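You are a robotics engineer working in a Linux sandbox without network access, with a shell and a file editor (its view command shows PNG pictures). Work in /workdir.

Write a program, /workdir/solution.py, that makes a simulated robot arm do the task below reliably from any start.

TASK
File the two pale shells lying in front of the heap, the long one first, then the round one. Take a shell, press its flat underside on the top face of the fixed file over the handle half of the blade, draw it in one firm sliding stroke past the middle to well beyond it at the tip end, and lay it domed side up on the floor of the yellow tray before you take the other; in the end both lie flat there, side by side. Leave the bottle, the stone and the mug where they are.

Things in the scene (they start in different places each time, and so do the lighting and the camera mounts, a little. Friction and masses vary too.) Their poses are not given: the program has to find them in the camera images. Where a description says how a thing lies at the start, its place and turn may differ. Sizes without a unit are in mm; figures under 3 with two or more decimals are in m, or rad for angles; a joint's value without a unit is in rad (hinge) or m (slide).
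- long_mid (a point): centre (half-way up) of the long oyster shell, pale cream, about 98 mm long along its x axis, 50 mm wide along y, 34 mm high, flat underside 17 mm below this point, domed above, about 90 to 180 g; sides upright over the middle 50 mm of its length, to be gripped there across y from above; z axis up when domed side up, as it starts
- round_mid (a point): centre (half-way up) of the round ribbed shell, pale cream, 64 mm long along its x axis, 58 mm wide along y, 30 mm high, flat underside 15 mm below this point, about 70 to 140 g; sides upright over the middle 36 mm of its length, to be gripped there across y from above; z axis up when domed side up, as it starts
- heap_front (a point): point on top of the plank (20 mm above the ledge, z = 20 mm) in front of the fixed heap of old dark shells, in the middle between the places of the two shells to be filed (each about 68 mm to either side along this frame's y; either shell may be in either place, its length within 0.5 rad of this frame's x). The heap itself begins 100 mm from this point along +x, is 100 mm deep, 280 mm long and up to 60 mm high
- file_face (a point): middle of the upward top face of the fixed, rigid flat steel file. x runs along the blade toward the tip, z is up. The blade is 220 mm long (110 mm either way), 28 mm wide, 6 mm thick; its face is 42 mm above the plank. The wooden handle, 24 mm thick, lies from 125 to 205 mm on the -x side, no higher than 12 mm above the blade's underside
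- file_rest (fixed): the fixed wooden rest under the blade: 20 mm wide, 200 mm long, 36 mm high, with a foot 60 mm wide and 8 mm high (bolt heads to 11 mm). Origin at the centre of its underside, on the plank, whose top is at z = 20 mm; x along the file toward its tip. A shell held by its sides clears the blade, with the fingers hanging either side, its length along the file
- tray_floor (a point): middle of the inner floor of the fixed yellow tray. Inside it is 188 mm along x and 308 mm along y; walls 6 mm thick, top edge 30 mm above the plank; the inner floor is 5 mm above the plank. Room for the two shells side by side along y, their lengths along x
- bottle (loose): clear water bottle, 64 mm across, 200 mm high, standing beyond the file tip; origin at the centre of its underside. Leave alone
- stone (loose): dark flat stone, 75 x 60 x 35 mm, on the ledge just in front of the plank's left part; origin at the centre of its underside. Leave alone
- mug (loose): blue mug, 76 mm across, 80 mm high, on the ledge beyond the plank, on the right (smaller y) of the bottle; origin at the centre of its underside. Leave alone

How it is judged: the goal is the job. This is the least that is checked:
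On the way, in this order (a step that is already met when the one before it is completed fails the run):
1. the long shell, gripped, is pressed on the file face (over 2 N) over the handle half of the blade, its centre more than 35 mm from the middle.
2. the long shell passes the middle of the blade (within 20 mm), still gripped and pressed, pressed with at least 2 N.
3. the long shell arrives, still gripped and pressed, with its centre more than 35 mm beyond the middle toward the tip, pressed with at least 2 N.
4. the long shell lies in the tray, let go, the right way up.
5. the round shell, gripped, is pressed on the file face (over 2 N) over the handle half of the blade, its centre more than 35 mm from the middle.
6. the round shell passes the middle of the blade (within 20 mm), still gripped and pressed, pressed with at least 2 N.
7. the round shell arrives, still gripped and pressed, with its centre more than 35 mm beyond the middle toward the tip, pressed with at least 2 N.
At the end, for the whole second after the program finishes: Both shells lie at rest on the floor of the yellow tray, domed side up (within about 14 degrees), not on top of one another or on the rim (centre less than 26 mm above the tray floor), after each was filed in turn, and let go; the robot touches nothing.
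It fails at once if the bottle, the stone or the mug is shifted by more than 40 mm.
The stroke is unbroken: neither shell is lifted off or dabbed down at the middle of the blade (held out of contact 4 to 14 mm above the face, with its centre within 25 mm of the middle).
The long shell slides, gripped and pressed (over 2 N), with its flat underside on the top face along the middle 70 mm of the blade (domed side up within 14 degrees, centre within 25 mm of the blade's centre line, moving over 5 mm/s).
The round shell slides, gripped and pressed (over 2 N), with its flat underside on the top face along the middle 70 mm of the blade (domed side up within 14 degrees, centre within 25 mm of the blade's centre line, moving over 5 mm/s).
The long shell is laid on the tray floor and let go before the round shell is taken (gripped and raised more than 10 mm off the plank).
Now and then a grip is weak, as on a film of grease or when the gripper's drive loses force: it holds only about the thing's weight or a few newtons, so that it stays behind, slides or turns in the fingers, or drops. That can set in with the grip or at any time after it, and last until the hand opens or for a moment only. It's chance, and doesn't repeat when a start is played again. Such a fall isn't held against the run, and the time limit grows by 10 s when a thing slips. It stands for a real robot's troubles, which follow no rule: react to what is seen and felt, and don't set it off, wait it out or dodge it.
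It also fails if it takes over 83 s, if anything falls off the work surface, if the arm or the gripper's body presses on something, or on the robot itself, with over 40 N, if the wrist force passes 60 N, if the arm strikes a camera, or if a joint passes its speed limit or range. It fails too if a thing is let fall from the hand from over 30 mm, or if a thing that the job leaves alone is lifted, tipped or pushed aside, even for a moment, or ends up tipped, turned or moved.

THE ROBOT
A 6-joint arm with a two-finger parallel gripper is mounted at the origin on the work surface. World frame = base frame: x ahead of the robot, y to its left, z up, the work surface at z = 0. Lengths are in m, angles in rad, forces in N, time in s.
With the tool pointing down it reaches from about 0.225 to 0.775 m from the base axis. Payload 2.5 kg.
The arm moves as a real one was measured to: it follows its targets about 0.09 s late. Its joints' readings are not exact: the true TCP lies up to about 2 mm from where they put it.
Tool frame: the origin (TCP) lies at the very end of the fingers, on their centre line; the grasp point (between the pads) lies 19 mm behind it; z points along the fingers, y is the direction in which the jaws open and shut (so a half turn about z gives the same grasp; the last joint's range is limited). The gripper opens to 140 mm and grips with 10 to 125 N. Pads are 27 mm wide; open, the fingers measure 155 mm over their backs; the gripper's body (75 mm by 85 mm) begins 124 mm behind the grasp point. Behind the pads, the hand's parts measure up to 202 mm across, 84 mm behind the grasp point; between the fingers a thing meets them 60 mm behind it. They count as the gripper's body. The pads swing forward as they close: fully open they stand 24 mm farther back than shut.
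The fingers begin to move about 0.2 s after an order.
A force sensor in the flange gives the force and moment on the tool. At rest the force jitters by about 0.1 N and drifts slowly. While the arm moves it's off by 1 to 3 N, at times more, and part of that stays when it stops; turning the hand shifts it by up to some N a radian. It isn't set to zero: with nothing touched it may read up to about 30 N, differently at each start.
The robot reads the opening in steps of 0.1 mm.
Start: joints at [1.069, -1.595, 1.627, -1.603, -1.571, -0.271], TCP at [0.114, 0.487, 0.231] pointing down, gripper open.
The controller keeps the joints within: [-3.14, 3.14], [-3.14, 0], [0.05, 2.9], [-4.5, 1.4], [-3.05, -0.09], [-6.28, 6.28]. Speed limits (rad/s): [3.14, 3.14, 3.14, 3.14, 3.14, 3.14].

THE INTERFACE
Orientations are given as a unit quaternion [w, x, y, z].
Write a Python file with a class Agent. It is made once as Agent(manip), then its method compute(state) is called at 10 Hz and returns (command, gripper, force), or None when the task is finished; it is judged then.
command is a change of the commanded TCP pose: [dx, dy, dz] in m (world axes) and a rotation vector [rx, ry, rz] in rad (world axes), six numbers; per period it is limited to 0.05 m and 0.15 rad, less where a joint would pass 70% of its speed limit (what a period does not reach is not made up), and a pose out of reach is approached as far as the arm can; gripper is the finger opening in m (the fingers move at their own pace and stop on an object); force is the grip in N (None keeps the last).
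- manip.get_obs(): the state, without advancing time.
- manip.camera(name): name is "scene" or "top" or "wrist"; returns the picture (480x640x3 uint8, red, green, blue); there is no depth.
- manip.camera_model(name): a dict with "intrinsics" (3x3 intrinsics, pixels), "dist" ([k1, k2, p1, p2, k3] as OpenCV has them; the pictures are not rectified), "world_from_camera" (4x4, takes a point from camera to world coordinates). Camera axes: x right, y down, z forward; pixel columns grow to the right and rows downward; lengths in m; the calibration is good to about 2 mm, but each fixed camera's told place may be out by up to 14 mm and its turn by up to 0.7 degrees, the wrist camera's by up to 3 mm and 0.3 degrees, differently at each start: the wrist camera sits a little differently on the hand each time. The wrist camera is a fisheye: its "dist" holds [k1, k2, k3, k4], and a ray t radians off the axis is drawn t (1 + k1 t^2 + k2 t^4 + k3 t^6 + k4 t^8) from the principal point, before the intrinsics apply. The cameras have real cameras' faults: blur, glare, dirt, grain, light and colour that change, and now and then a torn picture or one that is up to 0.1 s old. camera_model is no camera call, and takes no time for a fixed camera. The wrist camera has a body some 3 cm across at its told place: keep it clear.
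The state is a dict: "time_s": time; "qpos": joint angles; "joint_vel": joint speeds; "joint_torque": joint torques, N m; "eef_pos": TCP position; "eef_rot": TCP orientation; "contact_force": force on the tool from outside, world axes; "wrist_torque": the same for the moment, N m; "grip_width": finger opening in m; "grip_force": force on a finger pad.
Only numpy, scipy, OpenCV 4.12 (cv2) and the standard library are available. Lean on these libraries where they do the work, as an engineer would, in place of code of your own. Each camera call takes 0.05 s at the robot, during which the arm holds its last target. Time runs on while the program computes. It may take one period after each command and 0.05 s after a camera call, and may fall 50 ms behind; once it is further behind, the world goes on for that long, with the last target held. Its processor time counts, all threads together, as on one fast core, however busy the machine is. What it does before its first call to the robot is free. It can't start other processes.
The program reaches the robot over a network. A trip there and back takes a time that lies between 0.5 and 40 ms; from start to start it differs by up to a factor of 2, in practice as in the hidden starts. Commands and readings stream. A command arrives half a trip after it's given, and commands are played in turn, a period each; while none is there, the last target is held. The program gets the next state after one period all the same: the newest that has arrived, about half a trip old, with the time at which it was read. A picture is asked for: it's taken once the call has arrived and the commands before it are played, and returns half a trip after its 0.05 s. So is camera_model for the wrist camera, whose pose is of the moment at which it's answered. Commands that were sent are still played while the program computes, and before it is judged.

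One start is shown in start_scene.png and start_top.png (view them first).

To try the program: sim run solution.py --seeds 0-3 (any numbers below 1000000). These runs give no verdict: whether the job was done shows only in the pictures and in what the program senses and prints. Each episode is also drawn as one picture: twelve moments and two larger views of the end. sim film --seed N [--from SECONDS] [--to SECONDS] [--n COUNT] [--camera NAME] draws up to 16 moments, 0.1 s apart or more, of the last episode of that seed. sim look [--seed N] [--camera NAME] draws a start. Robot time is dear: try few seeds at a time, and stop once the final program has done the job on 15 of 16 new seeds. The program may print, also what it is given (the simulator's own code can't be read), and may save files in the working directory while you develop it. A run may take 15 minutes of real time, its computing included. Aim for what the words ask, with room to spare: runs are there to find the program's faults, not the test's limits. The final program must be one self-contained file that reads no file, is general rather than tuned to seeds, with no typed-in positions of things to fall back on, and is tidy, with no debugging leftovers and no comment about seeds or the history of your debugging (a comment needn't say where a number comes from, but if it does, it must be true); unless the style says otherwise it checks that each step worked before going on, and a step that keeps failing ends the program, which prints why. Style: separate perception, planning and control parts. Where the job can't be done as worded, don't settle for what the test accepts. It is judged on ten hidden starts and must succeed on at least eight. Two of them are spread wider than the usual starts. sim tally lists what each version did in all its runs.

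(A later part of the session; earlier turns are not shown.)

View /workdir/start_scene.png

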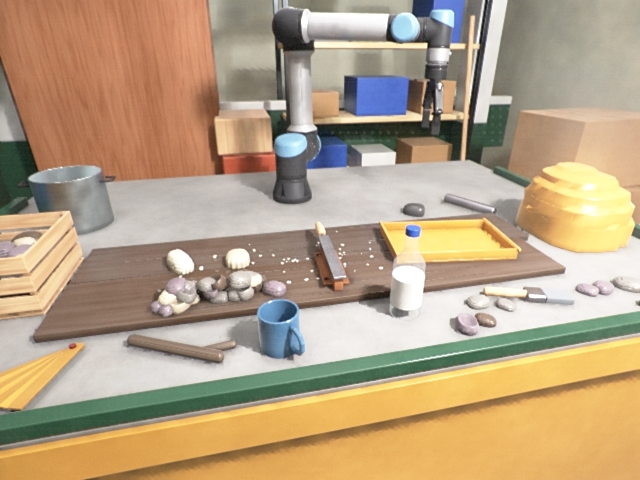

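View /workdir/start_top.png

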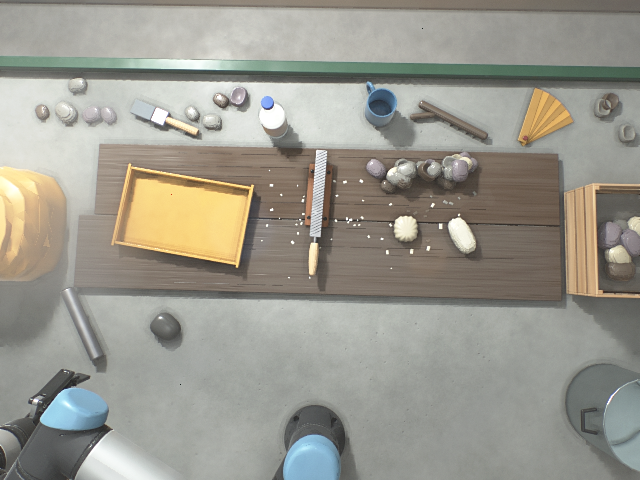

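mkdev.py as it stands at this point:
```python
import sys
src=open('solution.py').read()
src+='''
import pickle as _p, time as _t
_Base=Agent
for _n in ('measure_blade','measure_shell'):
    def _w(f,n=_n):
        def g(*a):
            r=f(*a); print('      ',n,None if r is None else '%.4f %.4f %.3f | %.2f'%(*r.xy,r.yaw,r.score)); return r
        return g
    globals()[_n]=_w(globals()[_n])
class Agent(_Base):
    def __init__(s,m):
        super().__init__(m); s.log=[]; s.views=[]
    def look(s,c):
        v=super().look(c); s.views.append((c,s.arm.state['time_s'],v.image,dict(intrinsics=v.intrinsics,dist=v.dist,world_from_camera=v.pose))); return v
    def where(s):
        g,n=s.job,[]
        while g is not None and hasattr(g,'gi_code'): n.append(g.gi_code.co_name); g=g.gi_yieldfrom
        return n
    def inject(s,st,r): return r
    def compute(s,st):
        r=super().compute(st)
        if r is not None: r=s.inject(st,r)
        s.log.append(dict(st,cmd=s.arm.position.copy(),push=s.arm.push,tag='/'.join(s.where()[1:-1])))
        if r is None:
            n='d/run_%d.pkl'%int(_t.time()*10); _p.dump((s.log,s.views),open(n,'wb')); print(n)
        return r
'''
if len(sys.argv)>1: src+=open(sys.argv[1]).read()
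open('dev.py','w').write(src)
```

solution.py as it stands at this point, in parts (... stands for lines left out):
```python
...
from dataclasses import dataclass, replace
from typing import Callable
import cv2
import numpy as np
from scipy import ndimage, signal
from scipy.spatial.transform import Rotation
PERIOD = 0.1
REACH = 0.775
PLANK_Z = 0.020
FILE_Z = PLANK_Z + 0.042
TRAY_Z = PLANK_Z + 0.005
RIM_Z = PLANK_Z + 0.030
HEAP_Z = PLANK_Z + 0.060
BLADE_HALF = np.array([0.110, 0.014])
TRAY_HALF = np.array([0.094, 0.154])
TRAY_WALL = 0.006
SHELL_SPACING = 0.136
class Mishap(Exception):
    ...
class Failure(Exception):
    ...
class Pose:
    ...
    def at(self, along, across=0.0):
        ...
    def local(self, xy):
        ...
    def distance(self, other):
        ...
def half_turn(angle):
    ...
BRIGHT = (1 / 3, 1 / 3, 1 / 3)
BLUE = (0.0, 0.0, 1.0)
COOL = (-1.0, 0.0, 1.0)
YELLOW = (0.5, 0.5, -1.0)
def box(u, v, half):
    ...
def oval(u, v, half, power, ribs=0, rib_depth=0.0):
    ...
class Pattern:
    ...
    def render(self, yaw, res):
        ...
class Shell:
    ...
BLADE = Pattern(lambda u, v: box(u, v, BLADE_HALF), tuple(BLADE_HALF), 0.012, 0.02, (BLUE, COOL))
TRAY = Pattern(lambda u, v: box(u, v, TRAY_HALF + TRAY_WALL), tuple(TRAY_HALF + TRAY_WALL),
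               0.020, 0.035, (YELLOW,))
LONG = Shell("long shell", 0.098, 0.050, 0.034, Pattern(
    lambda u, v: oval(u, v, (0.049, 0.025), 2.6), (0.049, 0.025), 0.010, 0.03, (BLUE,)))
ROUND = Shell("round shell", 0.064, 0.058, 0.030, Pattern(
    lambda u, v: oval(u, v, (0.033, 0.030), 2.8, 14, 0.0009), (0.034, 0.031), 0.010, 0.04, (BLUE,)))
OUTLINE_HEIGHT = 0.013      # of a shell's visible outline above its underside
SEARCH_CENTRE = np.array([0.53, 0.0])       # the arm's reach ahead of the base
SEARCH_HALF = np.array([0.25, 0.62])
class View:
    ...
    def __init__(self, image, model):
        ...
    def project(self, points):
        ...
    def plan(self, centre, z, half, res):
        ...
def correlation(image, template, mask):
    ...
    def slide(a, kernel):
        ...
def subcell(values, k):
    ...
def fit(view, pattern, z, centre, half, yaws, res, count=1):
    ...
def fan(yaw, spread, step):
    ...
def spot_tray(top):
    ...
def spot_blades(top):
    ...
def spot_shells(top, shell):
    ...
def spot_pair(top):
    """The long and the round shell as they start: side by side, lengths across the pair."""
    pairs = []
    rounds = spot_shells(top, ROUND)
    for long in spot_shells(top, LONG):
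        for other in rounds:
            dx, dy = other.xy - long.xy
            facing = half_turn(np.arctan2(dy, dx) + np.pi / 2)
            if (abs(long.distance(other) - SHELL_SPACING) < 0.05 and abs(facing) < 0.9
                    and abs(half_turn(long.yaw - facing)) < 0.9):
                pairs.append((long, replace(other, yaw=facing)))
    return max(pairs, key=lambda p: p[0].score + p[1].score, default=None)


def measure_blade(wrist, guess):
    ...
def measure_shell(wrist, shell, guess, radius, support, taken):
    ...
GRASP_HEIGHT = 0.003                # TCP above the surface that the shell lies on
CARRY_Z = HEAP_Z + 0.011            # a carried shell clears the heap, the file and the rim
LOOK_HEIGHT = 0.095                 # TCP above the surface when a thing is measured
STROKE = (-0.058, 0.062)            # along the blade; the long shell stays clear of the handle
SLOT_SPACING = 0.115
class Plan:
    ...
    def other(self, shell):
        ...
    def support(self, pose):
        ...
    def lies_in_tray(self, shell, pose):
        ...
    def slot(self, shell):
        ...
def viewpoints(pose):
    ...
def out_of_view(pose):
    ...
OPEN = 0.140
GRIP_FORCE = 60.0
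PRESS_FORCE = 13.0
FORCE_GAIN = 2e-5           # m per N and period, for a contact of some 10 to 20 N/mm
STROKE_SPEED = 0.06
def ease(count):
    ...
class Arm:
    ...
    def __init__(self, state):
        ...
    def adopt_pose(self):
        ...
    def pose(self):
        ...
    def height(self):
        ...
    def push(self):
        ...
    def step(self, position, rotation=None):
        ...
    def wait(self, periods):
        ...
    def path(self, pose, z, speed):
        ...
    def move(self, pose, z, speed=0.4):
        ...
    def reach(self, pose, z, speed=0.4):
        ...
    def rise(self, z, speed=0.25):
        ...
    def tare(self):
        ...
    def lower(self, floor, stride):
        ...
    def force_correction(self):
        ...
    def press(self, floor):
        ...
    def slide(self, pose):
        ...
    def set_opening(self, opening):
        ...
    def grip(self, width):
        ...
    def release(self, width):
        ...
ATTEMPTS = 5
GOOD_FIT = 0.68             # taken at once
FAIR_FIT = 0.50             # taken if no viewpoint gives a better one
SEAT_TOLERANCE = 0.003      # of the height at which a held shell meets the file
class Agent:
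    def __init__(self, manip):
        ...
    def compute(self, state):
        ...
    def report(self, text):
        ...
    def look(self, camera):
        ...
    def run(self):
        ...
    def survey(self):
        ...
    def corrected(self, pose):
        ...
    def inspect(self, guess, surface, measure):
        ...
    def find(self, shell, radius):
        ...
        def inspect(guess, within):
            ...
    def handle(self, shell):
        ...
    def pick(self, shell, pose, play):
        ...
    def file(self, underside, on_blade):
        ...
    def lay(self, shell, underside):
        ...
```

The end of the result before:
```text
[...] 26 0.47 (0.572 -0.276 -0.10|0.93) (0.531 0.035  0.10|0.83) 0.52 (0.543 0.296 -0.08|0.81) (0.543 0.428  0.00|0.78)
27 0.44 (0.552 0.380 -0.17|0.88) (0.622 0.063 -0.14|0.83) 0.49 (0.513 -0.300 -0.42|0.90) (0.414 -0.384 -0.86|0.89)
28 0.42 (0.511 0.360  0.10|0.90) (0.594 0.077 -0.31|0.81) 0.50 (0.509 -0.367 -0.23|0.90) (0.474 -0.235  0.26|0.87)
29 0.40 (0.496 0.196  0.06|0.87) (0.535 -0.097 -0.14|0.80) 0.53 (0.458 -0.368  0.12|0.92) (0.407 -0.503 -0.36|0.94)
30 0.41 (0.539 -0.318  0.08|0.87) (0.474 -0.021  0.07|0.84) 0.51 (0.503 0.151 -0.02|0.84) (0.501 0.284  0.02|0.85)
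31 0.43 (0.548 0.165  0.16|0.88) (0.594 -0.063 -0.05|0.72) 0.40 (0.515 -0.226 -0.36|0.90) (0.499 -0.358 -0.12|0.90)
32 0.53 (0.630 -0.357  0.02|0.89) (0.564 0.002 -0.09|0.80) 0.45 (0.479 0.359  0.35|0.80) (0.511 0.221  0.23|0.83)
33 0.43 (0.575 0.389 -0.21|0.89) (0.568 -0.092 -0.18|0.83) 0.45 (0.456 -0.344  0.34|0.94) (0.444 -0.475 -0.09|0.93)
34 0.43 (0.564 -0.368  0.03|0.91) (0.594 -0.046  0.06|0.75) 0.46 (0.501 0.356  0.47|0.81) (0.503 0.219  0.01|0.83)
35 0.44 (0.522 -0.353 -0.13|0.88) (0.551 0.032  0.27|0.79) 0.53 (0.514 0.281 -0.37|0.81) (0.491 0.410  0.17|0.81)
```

```bash
cd /workdir; sed -i 's/abs(facing) < 0.9$/abs(facing) < 1.25/; s/abs(half_turn(long.yaw - facing)) < 0.9/abs(half_turn(long.yaw - facing)) < 1.0/' solution.py; python3 mkdev.py; sim run dev.py --seeds 9-11
```

```text
seed 9: ran (48.08 s, 1.64 s of it while the program computed)
  peaks (forces smoothed over 0.04 s; joint_speed as a share of its limit): {'wrist_N': 12.96, 'joint_speed': 0.29}
  printed:
           measure_blade 0.5942 -0.0135 0.164 | 0.83
           measure_shell 0.4717 0.4747 -0.064 | 0.89
     19.2 s  long shell filed
           measure_shell 0.5532 -0.3223 -0.165 | 0.90
     25.7 s  long shell lies in the tray
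           measure_shell 0.4841 0.3346 -0.073 | 0.89
     40.5 s  round shell filed
           measure_shell 0.5732 -0.2088 -0.183 | 0.86
     46.5 s  round shell lies in the tray
     46.5 s  done: both shells are filed and lie in the tray
    d/run_17992195313.pkl
seed 10: ran (46.79 s, 1.72 s of it while the program computed)
  peaks (forces smoothed over 0.04 s; joint_speed as a share of its limit): {'wrist_N': 13.96, 'joint_speed': 0.29}
  printed:
           measure_blade 0.5564 0.0419 -0.212 | 0.82
           measure_shell 0.4972 -0.2253 -0.234 | 0.85
     16.9 s  long shell filed
           measure_shell 0.4890 0.3735 -0.080 | 0.79
     23.6 s  long shell lies in the tray
           measure_shell 0.5121 -0.3653 -0.145 | 0.86
     39.0 s  round shell filed
           measure_shell 0.4803 0.2647 -0.126 | 0.77
     45.2 s  round shell lies in the tray
     45.2 s  done: both shells are filed and lie in the tray
    d/run_17992195274.pkl
seed 11: ran (52.23 s, 1.75 s of it while the program computed)
  peaks (forces smoothed over 0.04 s; joint_speed as a share of its limit): {'wrist_N': 14.96, 'joint_speed': 0.36}
  printed:
           measure_blade 0.5360 -0.0014 -0.285 | 0.83
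           measure_shell 0.4883 0.3587 -0.310 | 0.86
      9.6 s  long shell: it slipped out of the fingers
           measure_shell 0.4862 0.3591 -0.299 | 0.87
     23.2 s  long shell filed
           measure_shell 0.5151 -0.4432 0.005 | 0.87
     30.2 s  long shell lies in the tray
           measure_shell 0.4366 0.2415 0.004 | 0.81
     44.3 s  round shell filed
           measure_shell 0.5141 -0.3285 0.010 | 0.84
     50.7 s  round shell lies in the tray
     50.7 s  done: both shells are filed and lie in the tray
    d/run_17992195484.pkl
seed 9 drawn, picture: /workdir/pics/film_5_9.png
seed 10 drawn, picture: /workdir/pics/film_5_10.png
seed 11 drawn, picture: /workdir/pics/film_5_11.png
3 run
```

View /workdir/pics/film_5_11.png

```bash
cd /workdir; cat > show.py <<'E'
import pickle,sys,numpy as np,cv2
np.set_printoptions(precision=1,suppress=True,linewidth=200)
log,views=pickle.load(open(sys.argv[1],'rb'))
a,b=float(sys.argv[2]),float(sys.argv[3])
for l in log:
  if a<=l['time_s']<=b:print('%.1f'%l['time_s'],l['tag'],l['eef_pos']*1e3,'%.1f'%(l['cmd'][2]*1e3),'push %.1f'%l['push'],l['contact_force'][:2],'w %.1f %.1f'%(l['grip_width']*1e3,l['grip_force']))
im=[cv2.putText(v[2][...,::-1].copy(),'%.1f'%v[1],(5,25),0,1,(0,0,255),2) for v in views]
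while len(im)%3: im.append(im[0]*0)
cv2.imwrite('m.png',np.vstack([np.hstack(im[i:i+3]) for i in range(0,len(im),3)]))
E
python3 show.py d/run_17992195484.pkl 7.5 29
```

View /workdir/m.png

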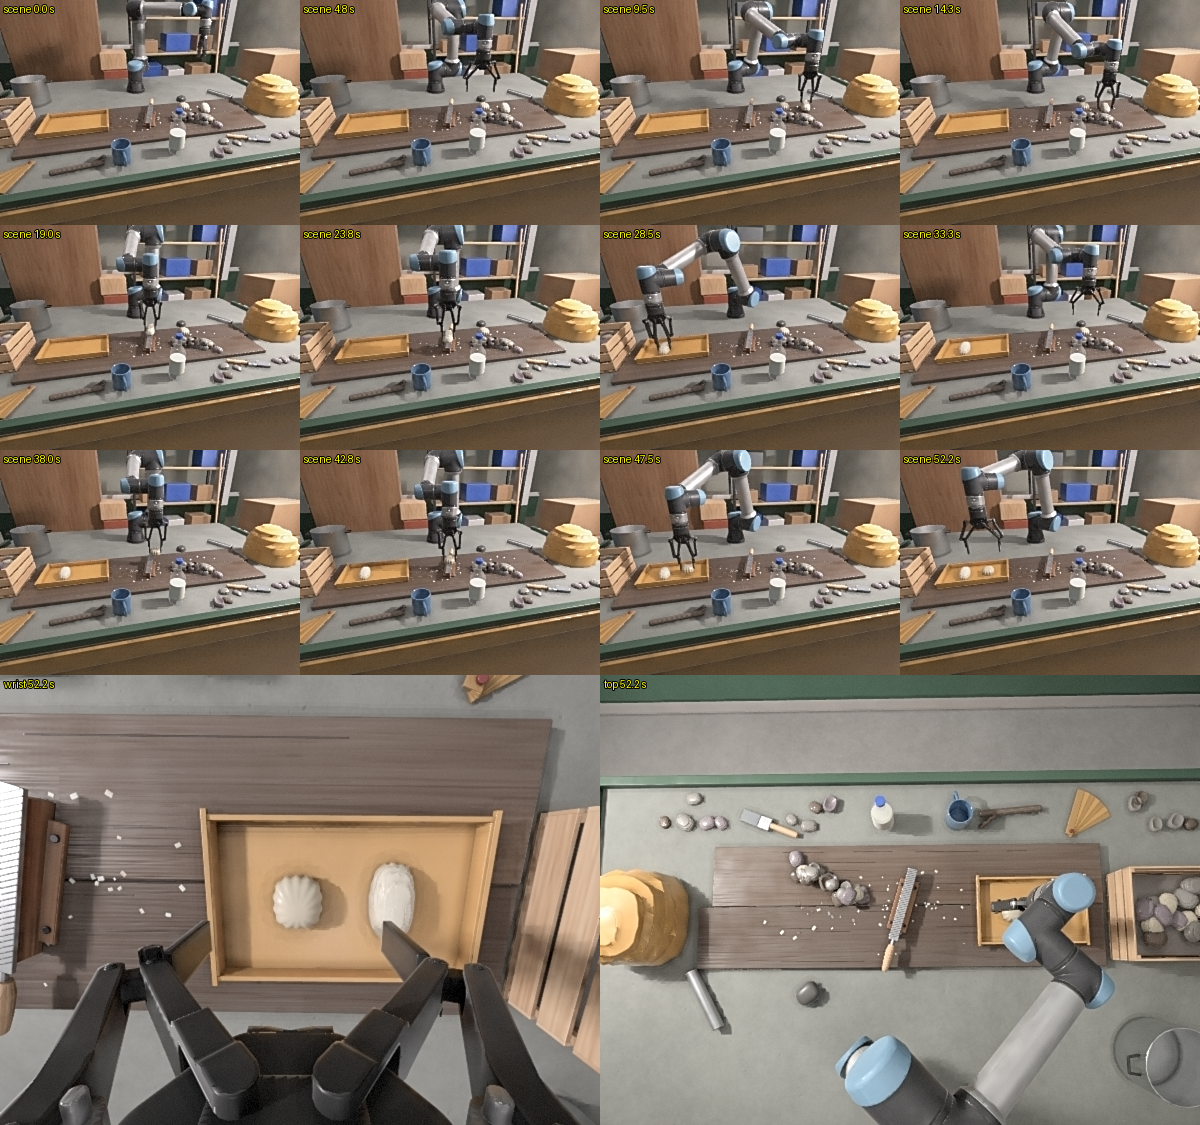

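```text
7.5 handle/pick/lower [488.3 358.7  43.9] 40.0 push -0.1 [-8.9  6.7] w 78.0 0.0
7.6 handle/pick/lower [488.3 358.7  41.9] 38.0 push -0.4 [-8.9  6. ] w 78.0 0.0
7.7 handle/pick/lower [488.3 358.7  39.9] 36.0 push 0.1 [-8.9  6.9] w 78.0 0.0
7.8 handle/pick/lower [488.3 358.7  37.9] 34.0 push -0.5 [-8.5  6.2] w 78.0 0.0
7.9 handle/pick/lower [488.3 358.7  35.9] 32.0 push -0.5 [-9.4  6.8] w 78.0 0.0
8.0 handle/pick/lower [488.3 358.7  33.9] 30.0 push 0.2 [-9.4  6.6] w 78.0 0.0
8.1 handle/pick/lower [488.3 358.7  31.9] 28.0 push 0.2 [-8.5  6.9] w 78.0 0.0
8.2 handle/pick/lower [488.3 358.7  29.9] 26.0 push -0.4 [-8.3  6.7] w 78.0 0.0
8.3 handle/pick/lower [488.3 358.7  27.9] 24.0 push 0.0 [-8.7  5.9] w 78.0 0.0
8.4 handle/pick/lower [488.3 358.7  25.9] 23.0 push -0.4 [-9.2  6.5] w 78.0 0.0
8.5 handle/pick/lower/wait [488.2 358.7  24.1] 23.0 push -1.1 [-8.7  6.8] w 78.0 0.0
8.6 handle/pick/grip/set_opening/wait [488.2 358.7  23.1] 23.0 push -0.9 [-9.3  6.8] w 78.0 0.0
8.7 handle/pick/grip/set_opening/wait [488.2 358.7  23. ] 23.0 push -0.7 [-9.3  7.1] w 78.0 0.0
8.8 handle/pick/grip/set_opening/wait [488.3 358.7  23. ] 23.0 push -0.7 [-9.4  7.2] w 78.0 0.0
8.9 handle/pick/grip/set_opening/wait [488.3 358.7  23. ] 23.0 push -1.1 [-9.4  7.2] w 59.9 0.0
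9.0 handle/pick/grip/set_opening/wait [488.5 358.9  23.4] 23.0 push 3.4 [-9.2  7. ] w 48.0 62.3
9.1 handle/file/rise/move [488.6 358.9  23.4] 30.1 push 3.5 [-9.6  6.8] w 48.0 62.4
9.2 handle/file/rise/move [488.1 358.6  24.2] 46.9 push -2.0 [-9.4  5.7] w 48.6 43.2
9.3 handle/file/rise/move [487.8 358.5  31.6] 67.1 push -3.2 [-9.3  6.9] w 49.5 12.5
9.4 handle/file/rise/move [488.  358.6  47.8] 83.9 push -3.0 [-8.9  7.4] w 49.5 10.8
9.5 handle/file/rise/move [488.4 358.8  67.1] 91.0 push -2.4 [-7.9  6.5] w 49.5 6.4
9.6 handle/release/set_opening/wait [488.6 358.9  83. ] 91.0 push 0.9 [-9.2  7.5] w 14.3 0.0
9.7 handle/release/set_opening/wait [488.6 358.9  90.3] 91.0 push 0.5 [-8.9  6.8] w 0.0 0.0
9.8 handle/release/set_opening/wait [488.4 358.8  91.1] 91.0 push 0.2 [-9.3  7.5] w 0.0 0.0
9.9 handle/release/set_opening/wait [488.3 358.7  91. ] 91.0 push 0.0 [-9.6  7.3] w 18.2 0.0
10.0 handle/release/set_opening/wait [488.3 358.7  91. ] 91.0 push 0.1 [-9.7  7.5] w 43.2 0.0
10.1 handle/release/set_opening/wait [488.3 358.7  91. ] 91.0 push 0.3 [-9.7  7.7] w 67.9 0.0
10.2 handle/release/set_opening/wait [488.3 358.7  91. ] 91.0 push 0.3 [-9.7  7.5] w 70.0 0.0
10.3 handle/rise/move [488.3 358.7  91. ] 94.8 push 0.3 [-9.5  7.4] w 70.0 0.0
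10.4 handle/rise/move [488.1 358.7  91.6] 103.0 push -0.9 [-9.3  7.3] w 70.0 0.0
10.5 handle/rise/move [488.1 358.7  95.5] 111.2 push -1.7 [-8.   7.3] w 70.0 0.0
10.6 handle/rise/move [488.2 358.7 103.2] 115.0 push -0.8 [-8.1  6.7] w 70.0 0.0
10.7 handle/find/inspect/reach/move [488.4 358.8 110.8] 115.0 push 0.5 [-8.4  6.7] w 70.0 0.0
10.8 handle/find/inspect/reach/move [488.4 358.8 114.6] 115.0 push -0.3 [-8.8  6.6] w 70.0 0.0
10.9 handle/find/inspect/reach/move [488.4 358.8 115. ] 115.0 push -1.1 [-8.8  6.7] w 70.0 0.0
11.0 handle/find/inspect/reach/move [488.5 358.8 115. ] 115.0 push -0.4 [-8.7  6.4] w 88.2 0.0
11.1 handle/find/inspect/reach/wait [488.6 358.9 115. ] 115.0 push -0.4 [-8.9  6.4] w 113.3 0.0
11.2 handle/find/inspect/reach/wait [488.6 358.9 115. ] 115.0 push -0.6 [-8.8  6.4] w 137.9 0.0
11.3 handle/pick/reach/move [488.6 358.9 115. ] 109.1 push -0.8 [-8.6  6.1] w 140.0 0.0
11.6 handle/pick/reach/move [488.8 359.  114.1] 94.9 push 0.8 [-7.9  6.8] w 140.0 0.0
11.7 handle/pick/reach/move [488.6 359.1 107.6] 78.1 push 0.9 [-7.9  6.6] w 140.0 0.0
11.8 handle/pick/reach/move [488.  359.1  94.1] 63.9 push 0.3 [-7.6  6.4] w 121.8 0.0
11.9 handle/pick/reach/move [487.1 359.1  77.9] 58.0 push -1.1 [-9.3  7.1] w 96.9 0.0
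12.0 handle/pick/reach/wait [486.3 359.   64.7] 58.0 push -0.8 [-9.   7.9] w 78.2 0.0
12.1 handle/pick/reach/wait [486.  359.   58.7] 58.0 push -0.5 [-8.4  6.9] w 78.0 0.0
12.2 handle/pick/tare/wait [486.1 359.1  57.9] 58.0 push 0.1 [-8.9  6.3] w 78.0 0.0
12.3 handle/pick/tare/wait [486.2 359.1  58. ] 58.0 push -0.1 [-8.7  6.1] w 78.0 0.0
12.4 handle/pick/lower [486.2 359.1  58. ] 56.0 push -0.0 [-8.7  6.5] w 78.0 0.0
12.5 handle/pick/lower [486.2 359.2  57.7] 54.0 push 0.5 [-9.2  6.1] w 78.0 0.0
12.6 handle/pick/lower [486.2 359.1  55.9] 52.0 push -0.4 [-8.9  6.8] w 78.0 0.0
12.7 handle/pick/lower [486.2 359.1  53.9] 50.0 push -0.6 [-8.7  6.5] w 78.0 0.0
12.8 handle/pick/lower [486.2 359.1  51.9] 48.0 push 0.1 [-9.   6.7] w 78.0 0.0
12.9 handle/pick/lower [486.2 359.1  49.9] 46.0 push -0.4 [-9.4  7.3] w 78.0 0.0
13.0 handle/pick/lower [486.2 359.1  47.9] 44.0 push 0.1 [-8.8  6.4] w 78.0 0.0
13.1 handle/pick/lower [486.2 359.1  45.9] 42.0 push 0.2 [-9.2  7.5] w 78.0 0.0
13.2 handle/pick/lower [486.2 359.1  43.9] 40.0 push -0.4 [-9.6  7. ] w 78.0 0.0
13.3 handle/pick/lower [486.2 359.1  41.9] 38.0 push -0.4 [-8.9  7. ] w 78.0 0.0
13.4 handle/pick/lower [486.2 359.1  39.9] 36.0 push -0.5 [-8.3  7.3] w 78.0 0.0
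13.5 handle/pick/lower [486.2 359.1  37.9] 34.0 push 0.2 [-9.1  6.9] w 78.0 0.0
13.6 handle/pick/lower [486.2 359.1  35.9] 32.0 push -0.1 [-9.6  6. ] w 78.0 0.0
13.7 handle/pick/lower [486.2 359.1  33.9] 30.0 push -0.5 [-8.8  6.6] w 78.0 0.0
13.8 handle/pick/lower [486.2 359.1  31.9] 28.0 push -0.5 [-9.9  6.8] w 78.0 0.0
13.9 handle/pick/lower [486.2 359.1  29.9] 26.0 push -0.1 [-9.2  7.4] w 78.0 0.0
14.0 handle/pick/lower [486.2 359.1  27.9] 24.0 push 0.1 [-9.1  7.4] w 78.0 0.0
14.1 handle/pick/lower [486.2 359.1  25.9] 23.0 push -0.1 [-8.5  6.7] w 78.0 0.0
14.2 handle/pick/lower/wait [486.2 359.1  24.1] 23.0 push 0.2 [-9.   7.4] w 78.0 0.0
14.3 handle/pick/grip/set_opening/wait [486.1 359.1  23.1] 23.0 push -0.2 [-9.2  7.2] w 78.0 0.0
14.4 handle/pick/grip/set_opening/wait [486.2 359.1  23. ] 23.0 push 0.2 [-9.4  6.9] w 78.0 0.0
14.5 handle/pick/grip/set_opening/wait [486.2 359.1  23. ] 23.0 push 0.3 [-9.1  7. ] w 78.0 0.0
14.6 handle/pick/grip/set_opening/wait [486.2 359.1  23. ] 23.0 push 0.2 [-9.2  7. ] w 59.9 0.0
14.7 handle/pick/grip/set_opening/wait [486.5 359.3  23.4] 23.0 push 4.2 [-8.4  6.7] w 48.0 62.3
14.8 handle/file/rise/move [486.5 359.3  23.4] 30.1 push 4.5 [-8.7  6.8] w 48.0 62.4
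14.9 handle/file/rise/move [486.  359.   24.2] 46.9 push -1.8 [-8.8  6.8] w 48.0 62.0
15.0 handle/file/rise/move [485.7 358.9  31.6] 67.1 push -3.5 [-8.6  6.7] w 48.0 62.0
15.1 handle/file/rise/move [486.  359.   47.8] 83.9 push -0.9 [-9.2  7. ] w 48.0 62.0
15.2 handle/file/rise/move [486.3 359.2  67. ] 91.0 push -1.1 [-9.4  6.9] w 48.0 62.0
15.3 handle/file/reach/move [486.5 359.3  82.9] 91.0 push -1.1 [-8.7  7.4] w 48.0 62.0
15.4 handle/file/reach/move [486.5 358.7  90.1] 91.0 push -0.8 [-9.2  6.8] w 48.0 62.0
15.5 handle/file/reach/move [486.1 355.   90.9] 91.0 push -1.7 [-8.5  7.5] w 48.0 62.0
15.6 handle/file/reach/move [485.9 346.1  90.9] 91.0 push -1.0 [-7.5  8.2] w 48.0 62.0
15.7 handle/file/reach/move [485.7 332.3  90.9] 91.0 push -0.6 [-8.   7.1] w 48.0 62.0
15.8 handle/file/reach/move [485.4 314.4  90.9] 91.0 push -0.7 [-9.3  6.8] w 48.0 62.0
15.9 handle/file/reach/move [485.1 292.9  90.9] 91.0 push -2.1 [-8.3  7.8] w 48.0 62.0
16.0 handle/file/reach/move [484.8 268.6  90.9] 91.0 push -0.7 [-7.6  9.1] w 48.0 62.0
16.1 handle/file/reach/move [484.4 242.1  91. ] 91.0 push -1.7 [-8.9  6.5] w 48.0 62.0
16.2 handle/file/reach/move [483.9 214.4  91. ] 91.0 push -2.5 [-8.3  5.8] w 48.0 62.0
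16.3 handle/file/reach/move [483.4 185.9  91. ] 91.0 push -0.6 [-7.6  6.9] w 48.0 62.0
16.4 handle/file/reach/move [482.9 157.5  91. ] 91.0 push -0.2 [-10.8   7.4] w 48.0 62.0
16.5 handle/file/reach/move [482.5 129.8  91. ] 91.0 push -1.2 [-9.8  5.6] w 48.0 62.0
16.6 handle/file/reach/move [482.  103.6  90.9] 91.0 push -1.2 [-9.2  8.2] w 48.0 62.0
16.7 handle/file/reach/move [481.5  79.5  90.9] 91.0 push -1.8 [-10.    6.6] w 48.0 62.0
16.8 handle/file/reach/move [481.1  58.2  90.9] 91.0 push -0.5 [-9.1  6.9] w 48.0 62.0
16.9 handle/file/reach/move [480.8  40.5  90.9] 91.0 push -1.1 [-8.3  6.9] w 48.0 62.0
17.0 handle/file/reach/move [480.5  27.1  90.9] 91.0 push -2.3 [-9.3  5.5] w 48.0 62.0
17.1 handle/file/reach/wait [480.3  18.7  90.9] 91.0 push -2.0 [-8.7  5.3] w 48.0 62.0
17.2 handle/file/reach/wait [480.2  15.4  90.9] 91.0 push -1.6 [-9.1  6. ] w 48.0 62.0
17.3 handle/file/tare/wait [480.2  14.9  90.9] 91.0 push -2.0 [-9.3  6.6] w 48.0 62.0
17.4 handle/file/tare/wait [480.2  14.9  90.9] 91.0 push -2.3 [-9.5  6.8] w 48.0 62.0
17.5 handle/file/lower [480.2  14.9  90.9] 89.8 push 0.1 [-9.3  6.9] w 48.0 62.0
17.6 handle/file/lower [480.3  14.9  90.7] 88.6 push 0.2 [-8.9  6.4] w 48.0 62.0
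17.7 handle/file/lower [480.2  14.9  89.7] 87.4 push 0.3 [-9.   6.4] w 48.0 62.0
17.8 handle/file/lower [480.2  14.9  88.5] 86.2 push 0.8 [-9.   6.7] w 48.0 62.0
17.9 handle/file/lower [480.2  14.9  87.3] 85.0 push 1.2 [-8.9  6.6] w 48.0 62.0
18.0 handle/file/lower [480.2  14.9  86.1] 83.8 push 0.7 [-8.5  6.3] w 48.0 62.0
18.1 handle/file/lower [480.2  14.9  84.9] 82.6 push 0.4 [-8.8  6.4] w 48.0 62.0
18.2 handle/file/lower [480.2  14.9  83.7] 81.4 push 0.2 [-9.   6.4] w 48.0 62.0
18.3 handle/file/lower [480.2  14.9  82.5] 80.2 push 0.9 [-8.7  6.4] w 48.0 62.0
18.4 handle/file/lower [480.2  14.9  81.3] 79.0 push 0.7 [-9.3  6.5] w 48.0 62.0
18.5 handle/file/lower [480.2  14.9  80.1] 77.8 push 0.8 [-8.9  6.5] w 48.0 62.0
18.6 handle/file/lower [480.2  14.9  78.9] 76.6 push 0.9 [-9.4  6.9] w 48.0 62.0
18.7 handle/file/lower [480.2  14.9  77.7] 75.4 push 1.4 [-8.8  7.7] w 48.0 62.0
18.8 handle/file/lower [480.2  14.9  76.5] 74.2 push 1.6 [-9.2  7.3] w 48.0 62.0
18.9 handle/file/lower [480.2  14.9  75.3] 73.0 push 1.2 [-9.1  7. ] w 48.0 62.0
19.0 handle/file/lower [480.2  14.9  74.1] 71.8 push 1.3 [-9.7  6.9] w 48.0 62.0
19.1 handle/file/lower [480.2  14.9  72.9] 70.6 push 1.2 [-9.   6.7] w 48.0 62.0
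19.2 handle/file/lower [480.2  14.9  71.7] 69.4 push 0.7 [-7.9  6.8] w 48.0 62.0
19.3 handle/file/lower [480.2  14.9  70.5] 68.2 push 0.8 [-8.7  7.2] w 48.0 62.0
19.4 handle/file/lower [480.2  14.9  69.3] 67.4 push 0.6 [-8.6  7.4] w 48.0 62.0
19.5 handle/file/lower/wait [480.2  14.9  68.1] 67.4 push 1.4 [-8.8  6.8] w 48.0 62.0
19.6 handle/file/lower [480.2  15.   67.4] 66.8 push 0.9 [-8.6  6.8] w 48.0 62.0
19.7 handle/file/lower [480.2  14.9  67.2] 66.2 push 1.0 [-8.8  6.3] w 48.0 62.0
19.8 handle/file/lower [480.2  14.9  66.7] 65.6 push 1.0 [-8.9  6.2] w 48.0 62.0
19.9 handle/file/lower [480.2  14.9  66.1] 65.0 push 1.0 [-8.7  6.1] w 48.0 62.0
20.0 handle/file/lower [480.2  14.9  65.5] 64.4 push 0.8 [-8.5  6. ] w 48.0 62.0
20.1 handle/file/lower [480.4  14.9  65.1] 64.9 push 9.4 [-9.8  6.7] w 48.0 62.7
20.2 handle/file/press [480.7  14.8  65.1] 64.9 push 10.3 [-9.9  6.9] w 48.0 63.0
20.3 handle/file/press [480.6  14.8  65.2] 64.7 push 4.5 [-8.2  6.4] w 48.0 62.5
20.4 handle/file/press [480.6  14.8  65.1] 64.6 push 6.4 [-8.8  6.6] w 48.0 62.5
20.5 handle/file/press [480.6  14.8  65.1] 64.5 push 9.9 [-10.4   6.9] w 48.0 62.7
20.6 handle/file/slide [480.7  14.8  65.1] 64.5 push 11.1 [-10.7   6.8] w 48.0 62.9
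20.7 handle/file/slide [480.8  14.8  65.1] 64.5 push 11.7 [-11.3   7. ] w 48.0 62.9
20.8 handle/file/slide [481.5  14.6  65.1] 64.4 push 12.6 [-11.3   7.4] w 48.0 63.0
20.9 handle/file/slide [483.2  14.1  65.1] 64.4 push 12.8 [-12.1   7.5] w 48.0 63.0
21.0 handle/file/slide [485.9  13.3  65.1] 64.4 push 13.3 [-11.8   7.4] w 48.0 63.0
21.1 handle/file/slide [489.5  12.3  65. ] 64.4 push 12.1 [-11.5   7.9] w 48.0 63.0
21.2 handle/file/slide [493.9  11.   65.1] 64.4 push 12.7 [-11.2   7.7] w 48.0 63.0
21.3 handle/file/slide [499.    9.5  65.1] 64.4 push 11.3 [-10.7   7.2] w 48.0 63.0
21.4 handle/file/slide [504.7   7.8  65.1] 64.4 push 12.7 [-10.6   7.3] w 48.0 63.0
21.5 handle/file/slide [510.9   6.   65.1] 64.4 push 13.0 [-11.3   7.5] w 48.0 63.0
21.6 handle/file/slide [517.4   4.1  65.1] 64.4 push 11.9 [-11.4   8.2] w 48.0 63.0
21.7 handle/file/slide [524.3   2.1  65.1] 64.4 push 12.7 [-11.3   7.1] w 48.0 63.0
21.8 handle/file/slide [531.4  -0.   65.1] 64.3 push 12.4 [-12.3   6.9] w 48.0 63.0
21.9 handle/file/slide [538.6  -2.1  65.1] 64.3 push 12.7 [-11.1   8.1] w 48.0 63.0
22.0 handle/file/slide [545.7  -4.2  65.1] 64.3 push 13.0 [-11.6   7.7] w 48.0 63.0
22.1 handle/file/slide [552.8  -6.3  65.1] 64.3 push 12.9 [-11.6   6.8] w 48.0 63.0
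22.2 handle/file/slide [559.6  -8.3  65.1] 64.3 push 12.5 [-11.    7.3] w 48.0 63.0
22.3 handle/file/slide [566.2 -10.2  65.1] 64.3 push 13.2 [-11.3   7.5] w 48.0 63.0
22.4 handle/file/slide [572.4 -12.   65.2] 64.3 push 12.6 [-10.    7.5] w 48.0 63.0
22.5 handle/file/slide [578.  -13.7  65.2] 64.3 push 11.9 [-11.5   7. ] w 48.0 63.0
22.6 handle/file/slide [583.1 -15.2  65.2] 64.3 push 12.9 [-11.1   7.1] w 48.0 63.0
22.7 handle/file/slide [587.4 -16.4  65.2] 64.3 push 14.0 [-11.5   7.6] w 48.0 63.1
22.8 handle/file/slide [591.  -17.5  65.3] 64.3 push 14.1 [-10.4   7.8] w 48.0 63.1
22.9 handle/file/slide [593.6 -18.3  65.3] 64.4 push 14.2 [-11.1   6.6] w 48.0 63.1
23.0 handle/file/slide [595.2 -18.7  65.3] 64.4 push 13.9 [-11.8   7. ] w 48.0 63.1
23.1 handle/file/slide [595.9 -18.9  65.3] 64.4 push 13.1 [-11.1   6.9] w 48.0 63.1
23.2 handle/lay/rise/move [595.9 -18.9  65.3] 68.5 push 13.0 [-11.    6.7] w 48.0 63.1
23.3 handle/lay/rise/move [595.7 -18.9  65.6] 77.7 push 0.2 [-9.3  7.1] w 48.0 62.1
23.4 handle/lay/rise/move [595.2 -18.8  69.4] 86.8 push 0.2 [-8.4  6.7] w 48.0 62.1
23.5 handle/lay/rise/move [595.3 -18.8  77.8] 91.0 push -0.3 [-8.9  7.7] w 48.0 62.1
23.6 handle/lay/move [595.5 -18.9  86.3] 91.0 push 1.0 [-9.3  7.9] w 48.0 62.1
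23.7 handle/lay/move [595.5 -19.3  90.4] 91.0 push 0.4 [-9.1  7.7] w 48.0 62.1
23.8 handle/lay/move [594.8 -22.3  91. ] 91.0 push 0.1 [-9.3  7.9] w 48.0 62.1
23.9 handle/lay/move [593.4 -29.7  90.9] 91.0 push 0.6 [-9.2  8.3] w 48.0 62.1
24.0 handle/lay/move [591.2 -41.4  90.9] 91.0 push 0.6 [-8.2  7.4] w 48.0 62.1
24.1 handle/lay/move [588.3 -56.9  90.9] 91.0 push 1.0 [-8.7  8.4] w 48.0 62.1
24.2 handle/lay/move [584.8 -75.7  90.9] 91.0 push 0.3 [-9.   6.4] w 48.0 62.1
24.3 handle/lay/move [580.8 -97.4  90.9] 91.0 push -0.7 [-9.7  6.5] w 48.0 62.1
24.4 handle/lay/move [ 576.4 -121.5   90.9] 91.0 push 1.6 [-8.6  8.7] w 48.0 62.0
24.5 handle/lay/move [ 571.5 -147.4   90.9] 91.0 push 0.5 [-9.3  7.7] w 48.0 62.0
24.6 handle/lay/move [ 566.4 -174.8   90.9] 91.0 push -0.4 [-10.7   7.8] w 48.0 62.0
24.7 handle/lay/move [ 561.2 -203.2   90.9] 91.0 push 0.9 [-11.3   6.7] w 48.0 62.0
24.8 handle/lay/move [ 555.8 -231.9   90.9] 91.0 push 1.4 [-9.6  5.2] w 48.0 62.0
24.9 handle/lay/move [ 550.4 -260.7   90.9] 91.0 push 1.1 [-9.   5.5] w 48.0 62.0
25.0 handle/lay/move [ 545.1 -289.    90.9] 91.0 push -0.3 [-8.  7.] w 48.0 62.0
25.1 handle/lay/move [ 539.9 -316.3   90.9] 91.0 push 0.6 [-9.3  6. ] w 48.0 62.0
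25.2 handle/lay/move [ 535.1 -342.1   90.9] 91.0 push 2.1 [-8.8  6.6] w 48.0 62.0
25.3 handle/lay/move [ 530.6 -366.1   90.9] 91.0 push 0.3 [-9.3  4.5] w 48.0 62.0
25.4 handle/lay/move [ 526.5 -387.6   90.9] 91.0 push -0.2 [-9.8  6.1] w 48.0 62.0
25.5 handle/lay/move [ 522.9 -406.2   90.9] 91.0 push 1.9 [-10.9   4.3] w 48.0 62.0
25.6 handle/lay/move [ 520.  -421.5   90.8] 91.0 push 1.4 [-8.8  5.7] w 48.0 62.0
25.7 handle/lay/move [ 517.9 -432.9   90.9] 91.0 push 1.4 [-9.4  6.6] w 48.0 62.0
25.8 handle/lay/reach/move [ 516.5 -440.    90.8] 86.6 push 0.2 [-9.4  6. ] w 48.0 62.0
25.9 handle/lay/reach/move [ 516.1 -442.9   90.1] 76.0 push 2.0 [-8.3  6.1] w 48.0 62.0
26.0 handle/lay/reach/move [ 516.1 -443.3   85.3] 63.3 push 1.2 [-9.4  5.8] w 48.0 62.0
26.1 handle/lay/reach/move [ 516.1 -443.3   75.2] 52.7 push 1.5 [-10.    6.6] w 48.0 62.0
26.2 handle/lay/reach/move [ 516.  -443.1   63.1] 48.3 push 0.6 [-9.3  4.7] w 48.0 62.0
26.3 handle/lay/reach/wait [ 515.9 -442.9   53.1] 48.3 push 0.0 [-8.7  5.7] w 48.0 62.0
26.4 handle/lay/reach/wait [ 515.9 -442.9   48.6] 48.3 push 0.1 [-8.4  6.3] w 48.0 62.0
26.5 handle/lay/tare/wait [ 515.9 -443.    48.1] 48.3 push 0.5 [-8.7  6.6] w 48.0 62.0
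26.6 handle/lay/tare/wait [ 516.  -443.1   48.1] 48.3 push 0.6 [-8.7  6.7] w 48.0 62.0
26.7 handle/lay/lower [ 516.  -443.1   48.1] 47.1 push 0.0 [-8.8  6.6] w 48.0 62.0
26.8 handle/lay/lower [ 516.  -443.1   48. ] 45.9 push 0.2 [-8.8  6.4] w 48.0 62.0
26.9 handle/lay/lower [ 516.  -443.1   46.9] 44.7 push -0.4 [-9.   6.4] w 48.0 62.0
27.0 handle/lay/lower [ 516.  -443.1   45.7] 43.5 push 0.2 [-9.   6.4] w 48.0 62.0
27.1 handle/lay/lower [ 516.  -443.1   44.5] 42.3 push 0.6 [-9.   5.7] w 48.0 62.0
27.2 handle/lay/lower [ 516.  -443.1   43.3] 41.1 push 0.7 [-8.3  6. ] w 48.0 62.0
27.3 handle/lay/lower [ 516.  -443.1   42.1] 39.9 push 0.3 [-9.1  6.2] w 48.0 62.0
27.4 handle/lay/lower [ 516.  -443.1   40.9] 38.7 push 0.3 [-8.8  6.5] w 48.0 62.0
27.5 handle/lay/lower [ 516.  -443.1   39.7] 37.5 push -0.1 [-8.8  6.6] w 48.0 62.0
27.6 handle/lay/lower [ 516.  -443.1   38.5] 36.3 push 0.4 [-9.3  4.7] w 48.0 62.0
27.7 handle/lay/lower [ 516.  -443.1   37.3] 35.1 push 0.1 [-8.8  5.6] w 48.0 62.0
27.8 handle/lay/lower [ 516.  -443.1   36.1] 33.9 push -0.0 [-9.5  5.6] w 48.0 62.0
27.9 handle/lay/lower [ 516.  -443.1   34.9] 32.7 push 0.7 [-9.2  6.3] w 48.0 62.0
28.0 handle/lay/lower [ 516.  -443.1   33.7] 31.5 push 0.7 [-9.4  6.3] w 48.0 62.0
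28.1 handle/lay/lower [ 516.  -443.1   32.5] 30.3 push 1.2 [-9.3  6.4] w 48.0 62.0
28.2 handle/lay/lower [ 516.  -443.1   31.3] 29.1 push 1.0 [-9.5  6.5] w 48.0 62.0
28.3 handle/lay/lower [ 516.  -443.1   30.1] 27.9 push 1.3 [-9.1  6.4] w 48.0 62.0
28.4 handle/lay/lower [ 516.2 -443.3   29.5] 29.3 push 13.2 [-11.4   8.5] w 48.0 63.2
28.5 handle/release/set_opening/wait [ 516.4 -443.6   29.5] 29.3 push 12.3 [-11.1   8.6] w 48.0 63.1
28.6 handle/release/set_opening/wait [ 516.3 -443.4   29.7] 29.3 push 4.0 [-9.3  6.4] w 48.0 62.3
28.7 handle/release/set_opening/wait [ 516.2 -443.4   29.6] 29.3 push 4.5 [-9.1  6.5] w 48.0 62.3
28.8 handle/release/set_opening/wait [ 516.1 -443.2   29.3] 29.3 push 1.7 [-9.7  6.6] w 66.2 0.0
28.9 handle/release/set_opening/wait [ 516.  -443.2   29.3] 29.3 push 1.9 [-9.4  6.3] w 70.0 0.0
```

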